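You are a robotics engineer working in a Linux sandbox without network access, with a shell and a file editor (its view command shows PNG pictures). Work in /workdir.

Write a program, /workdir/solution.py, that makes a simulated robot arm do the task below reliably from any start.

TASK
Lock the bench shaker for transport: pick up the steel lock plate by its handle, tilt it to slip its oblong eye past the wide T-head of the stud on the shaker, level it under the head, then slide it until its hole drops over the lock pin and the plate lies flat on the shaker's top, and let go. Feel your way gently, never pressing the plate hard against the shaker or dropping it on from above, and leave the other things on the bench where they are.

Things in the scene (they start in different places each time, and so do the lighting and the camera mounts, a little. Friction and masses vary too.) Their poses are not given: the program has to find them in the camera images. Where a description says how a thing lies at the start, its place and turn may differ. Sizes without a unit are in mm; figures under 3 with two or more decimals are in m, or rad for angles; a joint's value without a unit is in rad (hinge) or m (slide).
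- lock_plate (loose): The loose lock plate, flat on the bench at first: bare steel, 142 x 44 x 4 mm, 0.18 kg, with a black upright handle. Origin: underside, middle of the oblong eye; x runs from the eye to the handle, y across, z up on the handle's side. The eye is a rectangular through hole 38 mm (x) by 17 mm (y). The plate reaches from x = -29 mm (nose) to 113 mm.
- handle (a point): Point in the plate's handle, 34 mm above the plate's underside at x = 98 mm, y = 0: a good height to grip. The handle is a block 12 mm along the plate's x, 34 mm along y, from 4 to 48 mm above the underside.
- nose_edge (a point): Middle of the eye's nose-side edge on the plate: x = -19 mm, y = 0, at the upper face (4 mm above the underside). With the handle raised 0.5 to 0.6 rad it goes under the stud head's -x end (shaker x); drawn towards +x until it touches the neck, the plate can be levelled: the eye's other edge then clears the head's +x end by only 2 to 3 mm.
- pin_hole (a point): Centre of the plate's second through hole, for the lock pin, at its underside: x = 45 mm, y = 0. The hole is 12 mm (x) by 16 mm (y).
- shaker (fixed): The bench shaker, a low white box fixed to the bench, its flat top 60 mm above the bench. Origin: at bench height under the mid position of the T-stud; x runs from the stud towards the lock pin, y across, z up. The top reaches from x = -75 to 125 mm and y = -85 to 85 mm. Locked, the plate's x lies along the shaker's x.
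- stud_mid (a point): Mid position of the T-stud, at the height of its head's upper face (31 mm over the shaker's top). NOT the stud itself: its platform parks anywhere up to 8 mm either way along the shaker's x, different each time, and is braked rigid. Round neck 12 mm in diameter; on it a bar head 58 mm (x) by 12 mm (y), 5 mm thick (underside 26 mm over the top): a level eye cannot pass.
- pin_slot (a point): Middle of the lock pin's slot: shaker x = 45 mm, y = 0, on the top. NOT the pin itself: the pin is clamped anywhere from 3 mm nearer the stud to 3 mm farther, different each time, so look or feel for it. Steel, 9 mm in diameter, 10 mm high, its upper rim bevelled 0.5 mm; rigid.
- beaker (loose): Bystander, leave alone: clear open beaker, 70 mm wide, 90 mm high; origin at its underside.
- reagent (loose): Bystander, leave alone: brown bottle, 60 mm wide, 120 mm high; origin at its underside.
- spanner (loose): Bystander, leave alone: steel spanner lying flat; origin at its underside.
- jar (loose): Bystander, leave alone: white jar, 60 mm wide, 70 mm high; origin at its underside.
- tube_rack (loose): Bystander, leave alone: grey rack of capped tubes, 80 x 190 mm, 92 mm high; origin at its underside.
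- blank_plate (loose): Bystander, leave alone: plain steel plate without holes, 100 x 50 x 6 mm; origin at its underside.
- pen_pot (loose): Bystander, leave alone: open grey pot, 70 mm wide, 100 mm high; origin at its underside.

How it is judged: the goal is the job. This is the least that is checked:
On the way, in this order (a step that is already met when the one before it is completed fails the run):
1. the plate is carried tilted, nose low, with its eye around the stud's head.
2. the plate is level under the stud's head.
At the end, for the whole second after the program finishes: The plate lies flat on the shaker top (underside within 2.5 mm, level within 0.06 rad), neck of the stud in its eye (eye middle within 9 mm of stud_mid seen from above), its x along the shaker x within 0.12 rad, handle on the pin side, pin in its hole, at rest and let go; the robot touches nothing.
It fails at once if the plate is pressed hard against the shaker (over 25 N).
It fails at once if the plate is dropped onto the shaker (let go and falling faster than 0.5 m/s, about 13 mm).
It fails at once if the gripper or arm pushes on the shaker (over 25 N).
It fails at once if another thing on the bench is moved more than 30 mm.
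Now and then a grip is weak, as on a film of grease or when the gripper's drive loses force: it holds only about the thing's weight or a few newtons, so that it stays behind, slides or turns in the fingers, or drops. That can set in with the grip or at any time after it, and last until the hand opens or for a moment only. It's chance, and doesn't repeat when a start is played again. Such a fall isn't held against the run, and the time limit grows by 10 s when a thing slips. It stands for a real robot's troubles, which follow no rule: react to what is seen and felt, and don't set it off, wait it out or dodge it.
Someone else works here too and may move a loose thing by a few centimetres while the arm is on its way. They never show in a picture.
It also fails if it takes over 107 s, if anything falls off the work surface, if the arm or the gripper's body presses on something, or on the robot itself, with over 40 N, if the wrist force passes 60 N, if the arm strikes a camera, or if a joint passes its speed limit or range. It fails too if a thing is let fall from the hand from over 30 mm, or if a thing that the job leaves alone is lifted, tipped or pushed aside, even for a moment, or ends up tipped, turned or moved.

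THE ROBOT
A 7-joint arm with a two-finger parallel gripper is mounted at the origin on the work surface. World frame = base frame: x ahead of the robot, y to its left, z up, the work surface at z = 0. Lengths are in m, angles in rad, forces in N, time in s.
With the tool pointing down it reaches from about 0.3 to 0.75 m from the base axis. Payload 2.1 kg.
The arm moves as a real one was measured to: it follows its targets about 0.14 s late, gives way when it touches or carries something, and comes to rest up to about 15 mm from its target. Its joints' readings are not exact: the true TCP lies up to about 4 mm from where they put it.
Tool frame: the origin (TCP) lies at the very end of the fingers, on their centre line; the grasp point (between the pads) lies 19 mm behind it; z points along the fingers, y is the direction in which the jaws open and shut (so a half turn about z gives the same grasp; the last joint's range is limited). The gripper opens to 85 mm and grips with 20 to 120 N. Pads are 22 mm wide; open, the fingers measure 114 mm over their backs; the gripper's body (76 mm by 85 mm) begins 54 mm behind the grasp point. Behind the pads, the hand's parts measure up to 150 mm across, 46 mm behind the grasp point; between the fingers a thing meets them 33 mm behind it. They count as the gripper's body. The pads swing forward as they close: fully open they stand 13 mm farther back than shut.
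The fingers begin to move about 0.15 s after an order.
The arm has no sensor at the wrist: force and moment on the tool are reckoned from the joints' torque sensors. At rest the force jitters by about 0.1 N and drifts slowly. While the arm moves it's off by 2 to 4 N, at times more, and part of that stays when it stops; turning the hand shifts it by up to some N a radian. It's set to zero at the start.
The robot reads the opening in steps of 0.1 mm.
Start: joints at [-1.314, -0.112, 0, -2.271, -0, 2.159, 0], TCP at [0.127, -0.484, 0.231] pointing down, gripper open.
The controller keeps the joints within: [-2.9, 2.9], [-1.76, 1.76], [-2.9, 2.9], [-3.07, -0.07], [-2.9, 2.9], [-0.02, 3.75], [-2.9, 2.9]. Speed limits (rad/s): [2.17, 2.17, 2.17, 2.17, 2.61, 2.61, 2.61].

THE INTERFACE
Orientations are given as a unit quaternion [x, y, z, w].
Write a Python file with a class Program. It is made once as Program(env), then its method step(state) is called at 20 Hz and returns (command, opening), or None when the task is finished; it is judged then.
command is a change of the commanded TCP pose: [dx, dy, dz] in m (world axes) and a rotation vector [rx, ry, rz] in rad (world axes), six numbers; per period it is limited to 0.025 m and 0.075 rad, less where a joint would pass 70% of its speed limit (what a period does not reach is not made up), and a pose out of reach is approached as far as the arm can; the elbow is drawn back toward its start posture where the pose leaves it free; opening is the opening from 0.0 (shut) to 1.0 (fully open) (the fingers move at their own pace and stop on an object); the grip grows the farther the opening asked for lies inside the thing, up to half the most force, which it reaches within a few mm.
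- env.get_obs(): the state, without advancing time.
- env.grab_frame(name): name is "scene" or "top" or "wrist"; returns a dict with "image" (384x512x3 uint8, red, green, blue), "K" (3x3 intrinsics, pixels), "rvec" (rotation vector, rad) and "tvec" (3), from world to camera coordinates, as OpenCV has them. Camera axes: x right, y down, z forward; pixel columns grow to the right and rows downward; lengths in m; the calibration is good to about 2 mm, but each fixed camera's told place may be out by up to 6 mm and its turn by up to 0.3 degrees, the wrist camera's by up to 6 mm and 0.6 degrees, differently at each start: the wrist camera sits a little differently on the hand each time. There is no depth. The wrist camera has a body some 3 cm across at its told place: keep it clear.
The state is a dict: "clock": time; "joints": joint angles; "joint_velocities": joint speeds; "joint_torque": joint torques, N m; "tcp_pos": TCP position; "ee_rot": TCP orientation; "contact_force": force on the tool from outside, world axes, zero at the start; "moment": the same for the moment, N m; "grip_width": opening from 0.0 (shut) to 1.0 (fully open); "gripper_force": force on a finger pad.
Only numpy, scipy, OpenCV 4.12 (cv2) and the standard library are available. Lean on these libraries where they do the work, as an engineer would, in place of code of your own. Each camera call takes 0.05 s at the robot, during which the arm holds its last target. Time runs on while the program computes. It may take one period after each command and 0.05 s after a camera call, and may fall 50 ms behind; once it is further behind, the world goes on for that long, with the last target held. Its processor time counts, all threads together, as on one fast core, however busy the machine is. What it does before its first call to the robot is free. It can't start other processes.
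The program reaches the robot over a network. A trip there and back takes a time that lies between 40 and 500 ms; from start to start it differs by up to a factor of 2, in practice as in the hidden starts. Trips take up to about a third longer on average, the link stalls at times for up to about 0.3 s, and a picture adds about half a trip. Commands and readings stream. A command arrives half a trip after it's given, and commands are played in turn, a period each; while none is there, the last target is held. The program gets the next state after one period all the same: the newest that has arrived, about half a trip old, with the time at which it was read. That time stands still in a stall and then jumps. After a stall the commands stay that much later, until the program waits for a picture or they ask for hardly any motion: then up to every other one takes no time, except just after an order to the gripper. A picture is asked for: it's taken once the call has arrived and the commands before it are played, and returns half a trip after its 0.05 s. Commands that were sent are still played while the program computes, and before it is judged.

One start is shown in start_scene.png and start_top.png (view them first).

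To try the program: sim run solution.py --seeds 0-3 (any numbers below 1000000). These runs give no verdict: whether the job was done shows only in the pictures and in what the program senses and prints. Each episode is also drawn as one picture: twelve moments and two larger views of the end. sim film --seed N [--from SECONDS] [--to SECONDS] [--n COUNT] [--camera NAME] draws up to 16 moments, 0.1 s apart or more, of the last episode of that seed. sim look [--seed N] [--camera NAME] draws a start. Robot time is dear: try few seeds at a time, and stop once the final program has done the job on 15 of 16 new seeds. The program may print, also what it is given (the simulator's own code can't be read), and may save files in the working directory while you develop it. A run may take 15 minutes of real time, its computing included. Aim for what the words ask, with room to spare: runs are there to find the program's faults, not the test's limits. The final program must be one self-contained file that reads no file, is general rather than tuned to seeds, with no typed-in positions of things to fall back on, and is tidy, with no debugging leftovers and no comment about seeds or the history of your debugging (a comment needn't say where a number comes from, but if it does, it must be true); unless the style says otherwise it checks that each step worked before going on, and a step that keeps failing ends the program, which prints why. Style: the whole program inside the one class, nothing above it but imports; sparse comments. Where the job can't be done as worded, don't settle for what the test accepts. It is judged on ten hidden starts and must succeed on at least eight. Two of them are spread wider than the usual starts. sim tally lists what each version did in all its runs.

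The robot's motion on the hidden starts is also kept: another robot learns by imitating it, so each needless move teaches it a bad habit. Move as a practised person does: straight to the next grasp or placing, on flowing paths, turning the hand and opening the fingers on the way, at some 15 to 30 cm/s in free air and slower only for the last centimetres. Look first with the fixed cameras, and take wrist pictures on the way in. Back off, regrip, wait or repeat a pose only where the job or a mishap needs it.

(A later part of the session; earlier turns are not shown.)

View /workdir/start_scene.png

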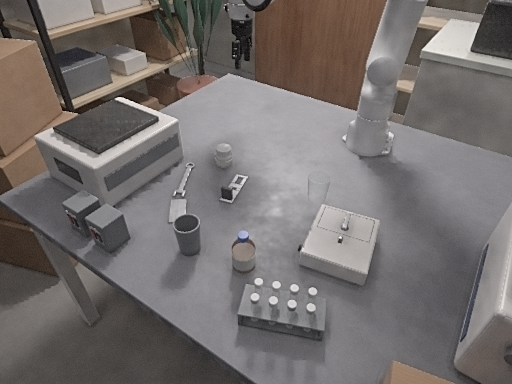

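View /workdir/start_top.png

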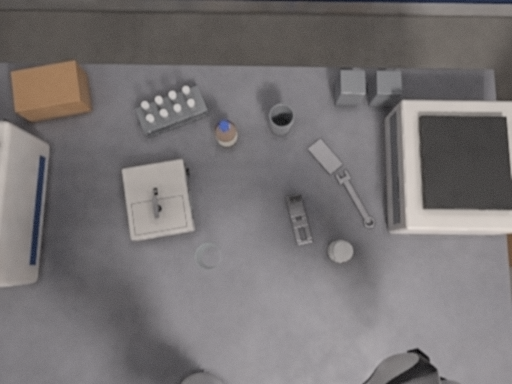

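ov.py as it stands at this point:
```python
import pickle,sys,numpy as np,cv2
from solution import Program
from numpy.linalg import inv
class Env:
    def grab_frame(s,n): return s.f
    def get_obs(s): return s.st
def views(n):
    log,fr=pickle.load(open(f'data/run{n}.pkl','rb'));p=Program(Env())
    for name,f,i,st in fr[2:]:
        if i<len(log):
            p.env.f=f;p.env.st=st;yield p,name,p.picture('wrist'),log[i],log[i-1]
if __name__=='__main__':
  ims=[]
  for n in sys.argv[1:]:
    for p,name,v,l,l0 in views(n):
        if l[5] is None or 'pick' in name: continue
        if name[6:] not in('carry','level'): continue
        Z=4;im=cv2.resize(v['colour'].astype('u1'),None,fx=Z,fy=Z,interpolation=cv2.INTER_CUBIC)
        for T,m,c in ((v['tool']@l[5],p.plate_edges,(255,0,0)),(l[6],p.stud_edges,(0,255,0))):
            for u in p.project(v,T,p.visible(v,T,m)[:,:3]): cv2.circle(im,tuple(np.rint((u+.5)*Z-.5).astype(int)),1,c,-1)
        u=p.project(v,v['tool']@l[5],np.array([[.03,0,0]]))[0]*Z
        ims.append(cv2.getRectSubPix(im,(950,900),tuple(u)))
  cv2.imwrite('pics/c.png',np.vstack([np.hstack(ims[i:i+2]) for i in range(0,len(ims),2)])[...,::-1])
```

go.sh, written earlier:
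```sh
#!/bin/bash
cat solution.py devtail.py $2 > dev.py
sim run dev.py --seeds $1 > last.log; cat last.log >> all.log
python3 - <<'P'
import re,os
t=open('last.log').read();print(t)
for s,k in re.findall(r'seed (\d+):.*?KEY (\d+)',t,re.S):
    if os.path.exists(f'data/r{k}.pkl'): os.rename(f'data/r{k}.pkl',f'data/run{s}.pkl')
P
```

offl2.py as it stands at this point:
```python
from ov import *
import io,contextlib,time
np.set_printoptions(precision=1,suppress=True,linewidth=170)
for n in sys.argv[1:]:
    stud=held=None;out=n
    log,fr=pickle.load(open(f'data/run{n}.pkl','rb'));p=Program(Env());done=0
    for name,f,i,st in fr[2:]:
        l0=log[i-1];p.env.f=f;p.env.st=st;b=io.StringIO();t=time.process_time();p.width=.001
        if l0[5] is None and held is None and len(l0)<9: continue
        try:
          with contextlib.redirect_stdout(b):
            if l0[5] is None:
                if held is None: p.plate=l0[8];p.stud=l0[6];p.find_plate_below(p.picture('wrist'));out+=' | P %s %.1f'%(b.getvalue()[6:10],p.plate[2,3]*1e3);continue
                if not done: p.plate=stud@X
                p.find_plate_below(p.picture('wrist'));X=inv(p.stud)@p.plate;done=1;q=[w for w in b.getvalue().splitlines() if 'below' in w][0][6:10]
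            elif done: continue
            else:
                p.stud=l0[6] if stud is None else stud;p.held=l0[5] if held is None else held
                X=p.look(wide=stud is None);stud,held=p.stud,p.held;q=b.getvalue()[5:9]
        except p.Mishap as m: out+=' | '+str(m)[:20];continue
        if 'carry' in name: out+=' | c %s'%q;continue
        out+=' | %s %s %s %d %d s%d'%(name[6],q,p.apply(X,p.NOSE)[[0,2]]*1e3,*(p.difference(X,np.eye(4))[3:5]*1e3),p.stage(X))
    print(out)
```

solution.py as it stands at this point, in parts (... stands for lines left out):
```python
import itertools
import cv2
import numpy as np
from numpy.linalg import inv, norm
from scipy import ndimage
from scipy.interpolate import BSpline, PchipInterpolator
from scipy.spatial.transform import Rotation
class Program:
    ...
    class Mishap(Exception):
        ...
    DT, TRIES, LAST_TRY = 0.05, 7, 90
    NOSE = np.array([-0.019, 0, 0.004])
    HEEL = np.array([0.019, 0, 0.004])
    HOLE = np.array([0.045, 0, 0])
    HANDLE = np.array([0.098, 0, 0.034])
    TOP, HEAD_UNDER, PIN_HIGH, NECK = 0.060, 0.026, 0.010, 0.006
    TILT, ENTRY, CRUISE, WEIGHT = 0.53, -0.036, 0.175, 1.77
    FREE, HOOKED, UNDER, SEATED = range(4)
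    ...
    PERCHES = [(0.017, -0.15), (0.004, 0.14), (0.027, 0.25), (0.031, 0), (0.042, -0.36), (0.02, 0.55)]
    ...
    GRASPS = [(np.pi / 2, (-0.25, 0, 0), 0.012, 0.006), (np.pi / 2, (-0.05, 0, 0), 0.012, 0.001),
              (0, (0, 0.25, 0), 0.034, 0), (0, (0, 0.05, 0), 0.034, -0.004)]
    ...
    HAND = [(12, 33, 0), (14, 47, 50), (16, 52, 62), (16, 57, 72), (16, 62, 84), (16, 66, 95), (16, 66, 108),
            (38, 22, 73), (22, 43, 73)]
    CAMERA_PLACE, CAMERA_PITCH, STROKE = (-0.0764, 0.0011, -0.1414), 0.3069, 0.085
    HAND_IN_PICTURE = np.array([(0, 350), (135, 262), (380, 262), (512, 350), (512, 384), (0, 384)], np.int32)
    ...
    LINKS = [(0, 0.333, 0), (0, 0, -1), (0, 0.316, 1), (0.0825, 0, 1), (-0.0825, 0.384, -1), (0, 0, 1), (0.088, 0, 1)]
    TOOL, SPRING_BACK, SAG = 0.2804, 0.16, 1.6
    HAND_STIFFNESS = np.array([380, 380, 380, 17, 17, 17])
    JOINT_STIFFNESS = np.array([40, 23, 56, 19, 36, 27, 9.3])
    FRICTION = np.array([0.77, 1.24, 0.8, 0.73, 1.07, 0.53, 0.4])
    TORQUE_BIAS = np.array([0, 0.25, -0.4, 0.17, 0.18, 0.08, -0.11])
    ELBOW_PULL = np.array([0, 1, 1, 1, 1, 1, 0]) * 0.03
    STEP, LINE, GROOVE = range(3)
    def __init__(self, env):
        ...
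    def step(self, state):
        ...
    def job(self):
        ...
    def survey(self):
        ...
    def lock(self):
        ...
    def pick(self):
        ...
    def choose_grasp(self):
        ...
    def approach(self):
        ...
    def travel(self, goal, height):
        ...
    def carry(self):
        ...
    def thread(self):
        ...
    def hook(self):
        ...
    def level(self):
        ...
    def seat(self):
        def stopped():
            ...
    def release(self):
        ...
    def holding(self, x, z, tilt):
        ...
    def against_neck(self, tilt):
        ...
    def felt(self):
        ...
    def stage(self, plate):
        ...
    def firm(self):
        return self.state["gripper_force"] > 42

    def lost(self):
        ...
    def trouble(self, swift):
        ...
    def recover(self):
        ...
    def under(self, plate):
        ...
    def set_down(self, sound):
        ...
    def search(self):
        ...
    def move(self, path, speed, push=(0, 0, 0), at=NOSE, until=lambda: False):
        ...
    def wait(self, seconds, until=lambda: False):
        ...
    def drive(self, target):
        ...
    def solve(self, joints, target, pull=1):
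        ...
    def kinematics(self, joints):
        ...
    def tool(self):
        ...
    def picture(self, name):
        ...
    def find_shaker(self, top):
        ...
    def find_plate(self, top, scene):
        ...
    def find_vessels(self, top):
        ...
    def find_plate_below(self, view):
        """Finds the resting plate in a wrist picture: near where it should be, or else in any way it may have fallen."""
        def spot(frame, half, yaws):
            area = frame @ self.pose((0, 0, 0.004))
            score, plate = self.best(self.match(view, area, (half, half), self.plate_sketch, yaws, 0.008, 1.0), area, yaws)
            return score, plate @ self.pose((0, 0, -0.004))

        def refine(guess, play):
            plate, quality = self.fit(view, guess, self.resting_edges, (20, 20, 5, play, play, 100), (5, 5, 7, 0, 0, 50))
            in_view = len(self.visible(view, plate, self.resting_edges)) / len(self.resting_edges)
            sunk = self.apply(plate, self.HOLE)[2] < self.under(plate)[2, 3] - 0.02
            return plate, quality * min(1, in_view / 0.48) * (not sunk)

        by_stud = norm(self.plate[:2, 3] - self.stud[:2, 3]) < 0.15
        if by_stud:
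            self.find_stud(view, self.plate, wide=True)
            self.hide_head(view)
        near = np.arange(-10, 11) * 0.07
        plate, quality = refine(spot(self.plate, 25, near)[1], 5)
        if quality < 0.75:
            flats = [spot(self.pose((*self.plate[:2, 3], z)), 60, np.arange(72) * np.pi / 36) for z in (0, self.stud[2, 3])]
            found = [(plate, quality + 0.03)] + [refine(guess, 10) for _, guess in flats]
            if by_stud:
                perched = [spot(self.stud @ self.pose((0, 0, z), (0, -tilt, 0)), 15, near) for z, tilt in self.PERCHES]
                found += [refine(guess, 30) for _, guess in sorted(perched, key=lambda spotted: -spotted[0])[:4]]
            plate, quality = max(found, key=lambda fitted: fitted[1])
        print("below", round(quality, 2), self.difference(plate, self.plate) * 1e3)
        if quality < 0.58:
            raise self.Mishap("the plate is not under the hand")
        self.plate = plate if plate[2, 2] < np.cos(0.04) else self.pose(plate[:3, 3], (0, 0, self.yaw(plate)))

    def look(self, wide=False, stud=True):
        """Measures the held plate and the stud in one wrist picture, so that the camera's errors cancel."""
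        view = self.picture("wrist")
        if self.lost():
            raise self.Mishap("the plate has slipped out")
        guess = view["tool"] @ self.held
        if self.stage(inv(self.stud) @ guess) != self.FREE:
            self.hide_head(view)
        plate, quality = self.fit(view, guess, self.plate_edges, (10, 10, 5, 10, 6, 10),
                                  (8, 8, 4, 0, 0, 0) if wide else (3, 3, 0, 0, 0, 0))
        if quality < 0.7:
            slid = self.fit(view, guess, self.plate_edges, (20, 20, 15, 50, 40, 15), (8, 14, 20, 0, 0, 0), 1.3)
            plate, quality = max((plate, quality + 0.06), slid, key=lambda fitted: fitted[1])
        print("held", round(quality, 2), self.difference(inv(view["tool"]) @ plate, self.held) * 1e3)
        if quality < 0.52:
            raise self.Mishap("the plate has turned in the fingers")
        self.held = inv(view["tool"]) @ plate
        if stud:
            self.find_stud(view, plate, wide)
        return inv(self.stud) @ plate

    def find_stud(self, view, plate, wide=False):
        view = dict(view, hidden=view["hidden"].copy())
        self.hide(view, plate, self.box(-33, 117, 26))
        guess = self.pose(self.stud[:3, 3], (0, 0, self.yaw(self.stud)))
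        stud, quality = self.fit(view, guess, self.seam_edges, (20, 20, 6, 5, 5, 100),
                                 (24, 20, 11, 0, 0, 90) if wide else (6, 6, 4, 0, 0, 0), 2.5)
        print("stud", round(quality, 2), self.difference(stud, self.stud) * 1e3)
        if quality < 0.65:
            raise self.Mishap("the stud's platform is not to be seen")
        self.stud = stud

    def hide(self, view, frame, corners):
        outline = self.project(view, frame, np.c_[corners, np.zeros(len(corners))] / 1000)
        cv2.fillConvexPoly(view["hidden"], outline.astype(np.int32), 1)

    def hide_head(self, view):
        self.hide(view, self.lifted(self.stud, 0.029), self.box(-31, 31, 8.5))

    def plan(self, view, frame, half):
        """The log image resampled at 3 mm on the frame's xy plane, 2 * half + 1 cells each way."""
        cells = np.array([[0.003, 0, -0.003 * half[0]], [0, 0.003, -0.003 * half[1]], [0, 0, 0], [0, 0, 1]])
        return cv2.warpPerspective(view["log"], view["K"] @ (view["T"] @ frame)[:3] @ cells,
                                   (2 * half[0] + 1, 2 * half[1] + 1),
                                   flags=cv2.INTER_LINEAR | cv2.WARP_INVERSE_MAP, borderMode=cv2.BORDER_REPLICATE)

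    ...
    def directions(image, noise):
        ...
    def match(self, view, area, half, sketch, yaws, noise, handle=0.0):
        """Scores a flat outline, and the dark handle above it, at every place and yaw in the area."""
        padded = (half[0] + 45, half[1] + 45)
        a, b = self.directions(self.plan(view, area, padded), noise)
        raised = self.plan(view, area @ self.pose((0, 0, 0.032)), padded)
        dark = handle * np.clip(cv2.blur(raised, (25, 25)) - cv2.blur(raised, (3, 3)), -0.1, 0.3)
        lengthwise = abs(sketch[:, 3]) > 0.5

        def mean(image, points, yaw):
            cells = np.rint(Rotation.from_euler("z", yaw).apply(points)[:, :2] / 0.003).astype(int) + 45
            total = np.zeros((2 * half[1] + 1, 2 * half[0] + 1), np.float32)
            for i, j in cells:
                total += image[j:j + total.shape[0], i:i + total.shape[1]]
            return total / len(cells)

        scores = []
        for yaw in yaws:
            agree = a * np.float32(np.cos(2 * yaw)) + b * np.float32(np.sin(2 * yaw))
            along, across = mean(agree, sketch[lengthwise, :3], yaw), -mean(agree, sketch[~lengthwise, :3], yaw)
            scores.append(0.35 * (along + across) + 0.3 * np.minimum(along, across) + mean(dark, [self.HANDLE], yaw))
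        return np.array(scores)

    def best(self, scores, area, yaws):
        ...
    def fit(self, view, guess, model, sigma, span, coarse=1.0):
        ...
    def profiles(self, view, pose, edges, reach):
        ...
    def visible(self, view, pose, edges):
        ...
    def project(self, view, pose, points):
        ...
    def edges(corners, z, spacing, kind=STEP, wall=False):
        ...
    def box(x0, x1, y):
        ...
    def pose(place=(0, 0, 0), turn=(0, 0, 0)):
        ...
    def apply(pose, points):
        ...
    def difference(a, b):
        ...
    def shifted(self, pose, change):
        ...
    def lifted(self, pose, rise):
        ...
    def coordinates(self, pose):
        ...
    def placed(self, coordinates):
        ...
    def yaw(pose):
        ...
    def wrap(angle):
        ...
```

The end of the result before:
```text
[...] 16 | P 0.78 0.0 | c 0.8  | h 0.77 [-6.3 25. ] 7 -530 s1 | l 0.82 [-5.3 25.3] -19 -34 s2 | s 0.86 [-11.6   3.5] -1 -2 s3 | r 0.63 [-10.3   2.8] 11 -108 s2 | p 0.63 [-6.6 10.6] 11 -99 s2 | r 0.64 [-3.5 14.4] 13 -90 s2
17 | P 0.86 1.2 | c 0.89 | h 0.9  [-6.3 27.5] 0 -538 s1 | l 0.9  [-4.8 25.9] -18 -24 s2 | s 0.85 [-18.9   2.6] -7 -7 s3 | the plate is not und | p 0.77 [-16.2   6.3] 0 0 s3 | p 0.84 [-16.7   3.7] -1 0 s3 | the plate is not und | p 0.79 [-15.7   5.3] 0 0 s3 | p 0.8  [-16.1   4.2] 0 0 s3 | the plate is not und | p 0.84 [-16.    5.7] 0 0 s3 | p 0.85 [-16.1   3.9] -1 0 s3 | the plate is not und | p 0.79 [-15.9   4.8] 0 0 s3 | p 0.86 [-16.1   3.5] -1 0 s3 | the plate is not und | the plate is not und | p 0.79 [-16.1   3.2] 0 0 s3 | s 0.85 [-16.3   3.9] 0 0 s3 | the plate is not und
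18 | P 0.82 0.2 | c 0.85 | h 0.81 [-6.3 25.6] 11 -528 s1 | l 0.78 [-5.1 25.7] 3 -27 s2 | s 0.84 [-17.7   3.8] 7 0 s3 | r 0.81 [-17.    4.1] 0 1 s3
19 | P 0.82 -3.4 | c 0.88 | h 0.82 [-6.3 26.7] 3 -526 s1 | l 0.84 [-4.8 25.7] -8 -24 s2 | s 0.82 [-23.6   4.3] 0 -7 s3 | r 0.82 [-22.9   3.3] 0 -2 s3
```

```bash
cd /workdir; export OMP_NUM_THREADS=1; python3 - <<'E'
t=open('solution.py').read()
t=t.replace('''        plate, quality = refine(spot(self.plate, 25, near)[1], 5)
        if quality < 0.75:
''','''        plate, quality = max(refine(self.plate, 5), refine(spot(self.plate, 25, near)[1], 5), key=lambda fitted: fitted[1])
        if quality < 0.72:
''')
t=t.replace("(10, 10, 5, 10, 6, 10),","(10, 10, 5, 6, 5, 10),")
t=t.replace('''    def plan(self, view, frame, half):
        """The log image resampled''','''    def plan(self, view, frame, half, layer="log"):
        """A layer of the view resampled''').replace('cv2.warpPerspective(view["log"]','cv2.warpPerspective(view[layer]')
t=t.replace('''        a, b = self.directions(self.plan(view, area, padded), noise)
''','''        clear = self.plan(view, area, padded, "hidden") == 0
        a, b = (field * clear for field in self.directions(self.plan(view, area, padded), noise))
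''')
t=t.replace('''        raised = self.plan(view, area @ self.pose((0, 0, 0.032)), padded)
        dark = handle * np.clip(cv2.blur(raised, (25, 25)) - cv2.blur(raised, (3, 3)), -0.1, 0.3)
''','''        raised, covered = (self.plan(view, area @ self.pose((0, 0, 0.032)), padded, layer) for layer in ("log", "hidden"))
        dark = handle * np.clip(cv2.blur(raised, (25, 25)) - cv2.blur(raised, (3, 3)), -0.1, 0.3) * (covered == 0)
''')
open('solution.py','w').write(t)
E
python3 offl2.py 1 6 8 16 17 | cut -c100-
cat > offl4.py <<'E'
from ov import *
import io,contextlib,time
np.set_printoptions(precision=1,suppress=True,linewidth=170)
rng=np.random.default_rng(0)
for n in (0,1,2,3,4,5,6,8,9,11,12,14,16,17,18,19):
    log,fr=pickle.load(open(f'data/run{n}.pkl','rb'));p=Program(Env());out=str(n)
    k=next(k for k,f in enumerate(fr) if 'release' in f[0] or 'let_go' in f[0]);name,f,i,st=fr[k];p.env.f=f;p.env.st=st
    l=[l for l in log[:i] if l[5] is not None][-1];true=l[4]@l[5]
    for r in range(5):
        p.stud=l[6];p.plate=p.pose(true[:3,3]+rng.uniform(-.04,.04,3)*(1,1,0),(0,0,p.yaw(true)+rng.uniform(-.5,.5)));b=io.StringIO();t=time.process_time()
        try:
            with contextlib.redirect_stdout(b): p.find_plate_below(p.picture('wrist'))
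            e=p.difference(p.plate,true);out+=' | %.0f %.0f %s'%(np.linalg.norm(e[:3])*1e3,np.linalg.norm(e[3:])*1e3,b.getvalue().splitlines()[-1][6:10])
        except p.Mishap as m: out+=' | '+str(m)[4:14]
    print(out,'%.2f'%(time.process_time()-t))
E
python3 offl4.py
```

```text
19.8   4.5] -2 -13 s3 | r 0.78 [-19.    4.5] -3 -21 s3 | s 0.79 [-18.2   4.6] -40 22 s3 | r 0.76 [-17.6   4.2] -39 12 s3
 s3 | l 0.75 [-15.4   6.3] 0 3 s3
4 s3 | l 0.83 [-14.5   3.9] -2 0 s3
11.6   3.5] 0 -3 s3 | r 0.79 [-10.2   3.6] -3 3 s3 | p 0.8  [-10.1   3.7] -3 2 s3 | r 0.76 [-8.8  4.2] -3 1 s3
-18.9   2.6] 0 -6 s3 | r 0.85 [-18.   4.] -1 0 s3 | p 0.75 [-16.8   4.1] 0 0 s3 | p 0.84 [-16.7   3.7] -1 0 s3 | r 0.8  [-16.7   4.7] 0 0 s3 | p 0.78 [-15.8   5.1] 0 0 s3 | p 0.82 [-16.1   4.2] 0 0 s3 | r 0.82 [-16.3   4. ] 0 0 s3 | p 0.84 [-16.    5.7] 0 0 s3 | p 0.85 [-16.1   3.9] -1 0 s3 | r 0.84 [-16.7   4.9] 0 0 s3 | p 0.78 [-15.8   5.1] 0 0 s3 | p 0.86 [-16.1   3.5] -1 0 s3 | r 0.87 [-16.    3.7] -1 0 s3 | p 0.85 [-16.    3.5] 0 0 s3 | p 0.79 [-16.1   3.2] 0 0 s3 | s 0.85 [-16.3   3.9] 0 0 s3 | r 0.82 [-16.5   2.5] 0 0 s3
0 | 3 4 0.77 | 3 4 0.76 | 3 5 0.73 | 3 5 0.73 | 3 5 0.73 0.13
1 | 3 3 0.79 | 3 3 0.79 | 3 3 0.79 | 3 3 0.79 | 3 2 0.8  0.56
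2 | 3 5 0.81 | 3 5 0.81 | 3 5 0.75 | 3 5 0.79 | 3 7 0.8  0.13
3 | 1 2 0.82 | 1 2 0.82 | 1 2 0.82 | 1 2 0.82 | 1 2 0.83 0.12
4 | 2 5 0.82 | 2 5 0.82 | 2 5 0.82 | 2 5 0.82 | 2 5 0.82 0.11
5 | 2 12 0.72 | 2 12 0.74 | 2 12 0.73 | 2 12 0.73 | 2 12 0.74 0.12
6 | 2 3 0.78 | 3 1 0.77 | 2 3 0.78 | 3 1 0.78 | 2 3 0.77 0.12
8 | 2 2 0.83 | 2 2 0.83 | 2 2 0.83 | 2 2 0.83 | 2 2 0.83 0.14
9 | 2 3 0.84 | 3 2 0.85 | 3 3 0.86 | 3 3 0.86 | 3 3 0.86 0.09
11 | 3 3 0.85 | 3 2 0.85 | 3 2 0.85 | 3 1 0.85 | 3 2 0.85 0.52
12 | 2 15 0.8  | 2 15 0.8  | 2 15 0.8  | 2 15 0.8  | 2 15 0.8  0.11
14 | 2 6 0.77 | 2 6 0.77 | 2 6 0.76 | 2 6 0.77 | 2 6 0.77 0.11
16 | 3 1 0.8  | 3 1 0.79 | 3 1 0.8  | 3 1 0.8  | 3 1 0.8  0.16
17 | 2 8 0.85 | 2 8 0.85 | 2 8 0.85 | plate is n | plate is n 0.47
18 | 1 1 0.8  | 1 1 0.8  | 1 1 0.8  | 1 1 0.8  | 1 1 0.8  0.12
19 | 2 6 0.84 | 2 6 0.84 | 2 6 0.84 | 2 6 0.84 | 2 6 0.84 0.11
```

```bash
cd /workdir; export OMP_NUM_THREADS=1; python3 - <<'E'
t=open('solution.py').read()
t=t.replace('''        if stud:
            self.find_stud(view, plate, wide)
''','''        if stud and not self.find_stud(view, plate, wide):
            raise self.Mishap("the stud's platform is not to be seen")
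''').replace('''        if quality < 0.65:
            raise self.Mishap("the stud's platform is not to be seen")
        self.stud = stud
''','''        if quality > 0.65:
            self.stud = stud
        return quality > 0.65
''').replace('["gripper_force"] > 42','["gripper_force"] > 50')
t=t.replace('''        if by_stud:
            self.find_stud(view, self.plate, wide=True)
            self.hide_head(view)''','''        if by_stud and self.find_stud(view, self.plate, wide=True):
            self.hide_head(view)''')
open('solution.py','w').write(t)
E
cat > mkinj.py <<'E'
import pickle,numpy as np,sys
S=eval(sys.argv[1]);T={}
for n,v in S.items():
    d=pickle.load(open(f'data/s{n:02d}.pkl','rb'));T['%06d'%(abs(float(np.ravel(d['top']['tvec'])[0]))*1e7%1e6)]=v
open('inj.py','w').write('''
TAB=%r
Dev=Program
class Program(Dev):
    n=0;over=False
    def step(s,st):
        r=super().step(st)
        if r is None or not s.fr: return r
        tag,at,gap,dur=TAB['%%06d'%%(abs(float(np.ravel(s.fr[0][1]['tvec'])[0]))*1e7%%1e6)]
        if s.tag==tag or s.n>=at: s.n+=1
        if s.n>=at and not s.over:
            if r[1]*.085>s.width+.01 or s.n>at+dur: s.over=True
            else:
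                if s.n==at: print('INJECT %%.1f'%%st['clock'],s.tag)
                return r[0],(s.width+gap/1e3)/.085
        return r
'''%T)
E
python3 mkinj.py "{9:('carry',20,3,8),14:('carry',22,-1,999),2:('carry',25,-.2,999),8:('level',6,3,8),19:('hook',4,3,8),10:('thread',12,3,8)}"; ./go.sh 9,14,2,8,19,10 inj.py | grep -v -e KEY -e drawn -e '^    stud 0.9'
```

```text
seed 9: ran (37.84 s, 1.82 s of it while the program computed)
  peaks (forces smoothed over 0.04 s; joint_speed as a share of its limit): {'wrist_N': 6.42, 'joint_speed': 0.44}; upsets: ['lock_plate was moved 22 mm at 3.8 s']
  printed:
    below 0.88 [-25.   -8.9  -1.6   8.3   3.2 -37.5]
    INJECT 7.4 carry
    Try 1, at 8.2 s: the grip has gone weak.
    stud 0.85 [ 0.4  0.1 -0.   0.   0.   6.8]
    below 0.64 [   89.1   -28.8    -3.8   -25.1    -2.1 -1977. ]
    below 0.81 [ -76.7  -39.8    1.2   -3.    -8.1 3138.4]
    below 0.86 [-7.1 -0.  -0.1 -0.3  6.2  1.9]
    Try 2, at 22.5 s: the grip has gone weak.
    held 0.79 [ 0.3 -3.3  1.5  0.8  3.4  0.4]
    23.2 recover nose [ -94.9 -162.    81.2] rot [  6.  -57.8 223.2] F [-6.9  2.7 -3.9] grip 64 11.1
    held 0.83 [-0.1 -0.  -0.2 -2.5  6.2  0.9]
    25.4 carry nose [-28.5  -1.9  58. ] rot [   8.5 -531.     0.3] F [-6.2  3.  -4.9] grip 64 11.1
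    held 0.86 [-0.  -0.  -0.1  1.4  2.8 -0.2]
    28.0 hook nose [-6.2 -1.2 26.6] rot [   3.4 -534.4   -3.1] F [-10.    2.7  -8.1] grip 64 11.1
    held 0.9 [ 0.7 -0.2  0.4  1.5 -7.5 -3.4]
    30.1 level nose [-4.9 -1.4 25.9] rot [-13.4 -29.2   6.4] F [-10.7   4.   -3.9] grip 64 11.1
    held 0.86 [-0.6 -0.  -0.7  2.1 -1.6 -3.9]
    34.4 seat nose [-24.2  -2.3   4.2] rot [-0.1 -5.5  7.2] F [-6.6  2.7 -1.4] grip 65 11.1
    below 0.84 [-0.1 -0.4 -0.9 -2.   7.4 -5.9]
    The shaker is locked.
seed 14: ran (23.6 s, 0.63 s of it while the program computed)
  peaks (forces smoothed over 0.04 s; joint_speed as a share of its limit): {'wrist_N': 6.55, 'joint_speed': 0.45}
  printed:
    below 0.84 [ 0.7  0.1 -4.1 -2.1 -2.8 44.9]
    INJECT 8.6 carry
    held 0.88 [-0.6 -2.8 -2.3 -1.9 -0.7  1.7]
    11.2 carry nose [-40.5  -4.7  60.3] rot [   6.6 -529.    13.3] F [ 1.6  2.1 -2.9] grip 60 11.3
    held 0.88 [-0.2 -0.1 -0.4 -1.2  0.7 -0.4]
    13.8 hook nose [-6.6 -0.9 25.7] rot [   2.9 -534.7    2.1] F [-4.2  0.8 -4.8] grip 60 11.3
    held 0.85 [-0.1  0.6 -0.   3.5  3.7 -1.6]
    15.9 level nose [-4.6 -1.5 26.7] rot [  1.9 -21.2   0.4] F [-5.3  2.6 -2.9] grip 60 11.3
    held 0.83 [-0.4 -0.1 -0.5  3.8  1.2 -0.4]
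    20.1 seat nose [-18.3  -0.9   4.5] rot [ 6.1 -7.   4.8] F [-0.9  1.7  1.8] grip 60 11.3
    below 0.8 [ 0.8 -0.  -0.1  1.2 -5.3  3.1]
    The shaker is locked.
seed 2: ran (32.15 s, 0.82 s of it while the program computed)
  peaks (forces smoothed over 0.04 s; joint_speed as a share of its limit): {'wrist_N': 6.95, 'joint_speed': 0.47}; upsets: ['lock_plate was moved 19 mm at 3.9 s']
  printed:
    below 0.86 [10.5 -4.8 -5.5 -1.8  2.1 24.4]
    INJECT 8.0 carry
    Try 1, at 8.9 s: the grip has gone weak.
    held 0.9 [ -0.4  -0.5  -1.2  -2.   -1.2 -15.7]
    9.6 recover nose [-15.7 -92.6  92.8] rot [  87.6 -386.2  505.7] F [-2.4 -0.3 -1.2] grip 7 33.8
    below 0.84 [-3.   7.  -3.9  5.5 -1.5 -6.7]
    held 0.89 [ 0.3 -2.3 -0.2  0.9  3.9  4.4]
    19.4 carry nose [-42.2   1.5  59.1] rot [  -4.6 -533.2   -7.5] F [-3.6  1.9 -4.1] grip 58 11.3
    held 0.9 [-0.1 -0.1 -0.3  0.2 -0.2  1.5]
    21.8 hook nose [-6.3 -0.8 26. ] rot [   3.1 -534.1    0.2] F [-7.8  0.8 -4.6] grip 59 11.3
    held 0.88 [ 0.5 -0.   0.6  5.2 -1.  -4.4]
    24.1 level nose [-5.3 -1.9 26.1] rot [-2.2 -9.9 11.6] F [-8.9  2.3 -2.7] grip 59 11.3
    held 0.84 [-0.6  0.3 -0.8  1.2 -3.3  1.6]
    28.6 seat nose [-20.6  -2.1   4.6] rot [ 4.7 -2.8 -9.8] F [-2.6  0.5  1.5] grip 60 11.3
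    below 0.83 [-0.2 -0.7 -0.  -3.4  3.8  2.1]
    The shaker is locked.
seed 8: ran (22.87 s, 0.72 s of it while the program computed)
  peaks (forces smoothed over 0.04 s; joint_speed as a share of its limit): {'wrist_N': 6.76, 'joint_speed': 0.44}; upsets: ['lock_plate was moved 16 mm at 4.3 s']
  printed:
    below 0.82 [14.7 22.2 -2.6 -5.   3.9  4.6]
    held 0.84 [-0.1  0.8 -1.9 10.   1.4  7.2]
    10.9 carry nose [-35.2  -9.7  60.4] rot [   1.1 -519.9  -24.8] F [ 9.5  8.9 -0.8] grip 60 11.3
    held 0.81 [-0.2 -0.2 -0.   1.3  0.8 -3.7]
    13.6 hook nose [-6.4 -1.1 26.6] rot [   0.5 -532.4    4.6] F [ 5.2  9.3 -3.5] grip 60 11.3
    INJECT 13.8 level
    held 0.85 [  1.3  -0.4   5.4  12.4 -89.  -10.4]
    15.8 level nose [-5.5 -2.5 24.8] rot [-93.  -14.4   3.6] F [ 6.1 10.1 -3.6] grip 61 11.1
    held 0.81 [-0.4  0.1 -0.8  1.4  2.2  7.2]
    19.4 seat nose [-15.8  -0.2   3.2] rot [ 5.1 -4.  -3.8] F [ 9.2 10.9  0.4] grip 61 11.1
    below 0.81 [ 0.2 -0.5 -0.3  0.   6.8 -2. ]
    The shaker is locked.
seed 19: ran (34.33 s, 1.25 s of it while the program computed)
  peaks (forces smoothed over 0.04 s; joint_speed as a share of its limit): {'wrist_N': 22.02, 'joint_speed': 0.46}
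  printed:
    below 0.81 [ 1.   1.  -3.3  1.5  0.2 -8.8]
    held 0.9 [-0.3 -0.1 -2.   4.1 -4.5 21.3]
    9.9 carry nose [-41.3   1.5  58.3] rot [   6.6 -524.2    0.9] F [ 0.6  1.  -3.7] grip 60 32.9
    INJECT 11.6 hook
    held 0.5 [-5.4  0.1 15.2  9.6 -7.6  1.7]
    Try 1, at 12.4 s: the plate has turned in the fingers.
    below 0.83 [ -15.4    6.8   21.1  -87.4 -200.4   12.3]
    Try 2, at 21.0 s: the fingers missed the handle.
    below 0.82 [-12.4   3.8   2.4  -1.3  -3.    3. ]
    held 0.89 [ 0.5  2.  -0.7  2.7  5.7  5.9]
    24.9 hook nose [-6.3  0.6 26.8] rot [   0.4 -517.1   -3.6] F [-3.9 -0.9 -6.6] grip 60 11.3
    held 0.88 [ 0.3  0.   0.8 -1.7 -0.4 -1.7]
    27.0 level nose [-4.8 -0.8 25.9] rot [  2.7 -23.2  -0. ] F [-5.8 -1.1 -5.8] grip 60 11.3
    held 0.88 [-0.7  0.2 -1.   0.7  1.2  1.1]
    31.0 seat nose [-23.4  -0.3   4.8] rot [ 2.3 -4.2  2.1] F [-0.7 -2.9  0.8] grip 61 11.3
    below 0.84 [ 0.  -0.7  0.6 -4.2 -5.6  2.2]
    The shaker is locked.
seed 10: ran (40.97 s, 1.88 s of it while the program computed)
  peaks (forces smoothed over 0.04 s; joint_speed as a share of its limit): {'wrist_N': 27.48, 'joint_speed': 0.53}
  printed:
    below 0.81 [ 4.3 -1.4 -7.7 -3.   4.2 10.7]
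    held 0.83 [-0.6  3.  -2.4 -4.8  5.4  2. ]
    9.9 carry nose [-34.2  -9.5  63.3] rot [  13.9 -530.4    8.3] F [ 2.5 -1.7  0.5] grip 59 11.3
    INJECT 10.6 thread
    Try 1, at 11.7 s: the plate has slipped out.
    Try 2, at 11.7 s: the plate has slipped out.
    stud 0.83 [-1.9 -0.3 -3.1 -0.9  0.2 -1.9]
    below 0.84 [ -0.6   4.6  38.9 137.2 394.  -64.4]
    Try 3, at 18.5 s: the fingers missed the handle.
    stud 0.62 [14.8 -3.6 18.4  1.   2.  -3.1]
    below 0.92 [  -7.1  -50.9  -48.9  -86.5 -401.   305.4]
    Try 4, at 23.7 s: the fingers missed the handle.
    stud 0.89 [-1.   1.  -0.3 -0.2  0.2  0.1]
    below 0.81 [ -7.5  -3.7   2.6  -1.9  -3.2 -12.8]
    held 0.9 [-0.2  2.8 -0.9 -4.5 -0.3 -7.6]
    28.9 carry nose [-38.4   1.5  57.3] rot [  -3.2 -530.4    9.2] F [ 3.9 -0.6 -1.3] grip 59 11.3
    held 0.89 [ 0.6 -0.6  0.7  3.8 -1.1  1.7]
    31.4 hook nose [-6.5 -0.7 25.3] rot [  -0.2 -529.3   -0.6] F [-0.9 -0.9 -2.1] grip 59 11.3
    held 0.89 [-0.   0.2  0.4 -5.  -2.6  3.7]
    33.6 level nose [-5.3 -1.7 25.5] rot [ -3.1 -22.9  -5. ] F [-0.2 -1.7 -5.1] grip 59 11.3
    held 0.86 [-0.7  0.2 -0.7 -1.8 -4.8 -1. ]
    37.4 seat nose [-11.9  -2.1   3.7] rot [  2.7 -11.    1.9] F [ 2.3 -1.1  3.1] grip 60 11.3
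    below 0.82 [ 0.7  0.1  0.   0.3  2.7 -4.7]
    The shaker is locked.
6 run
```

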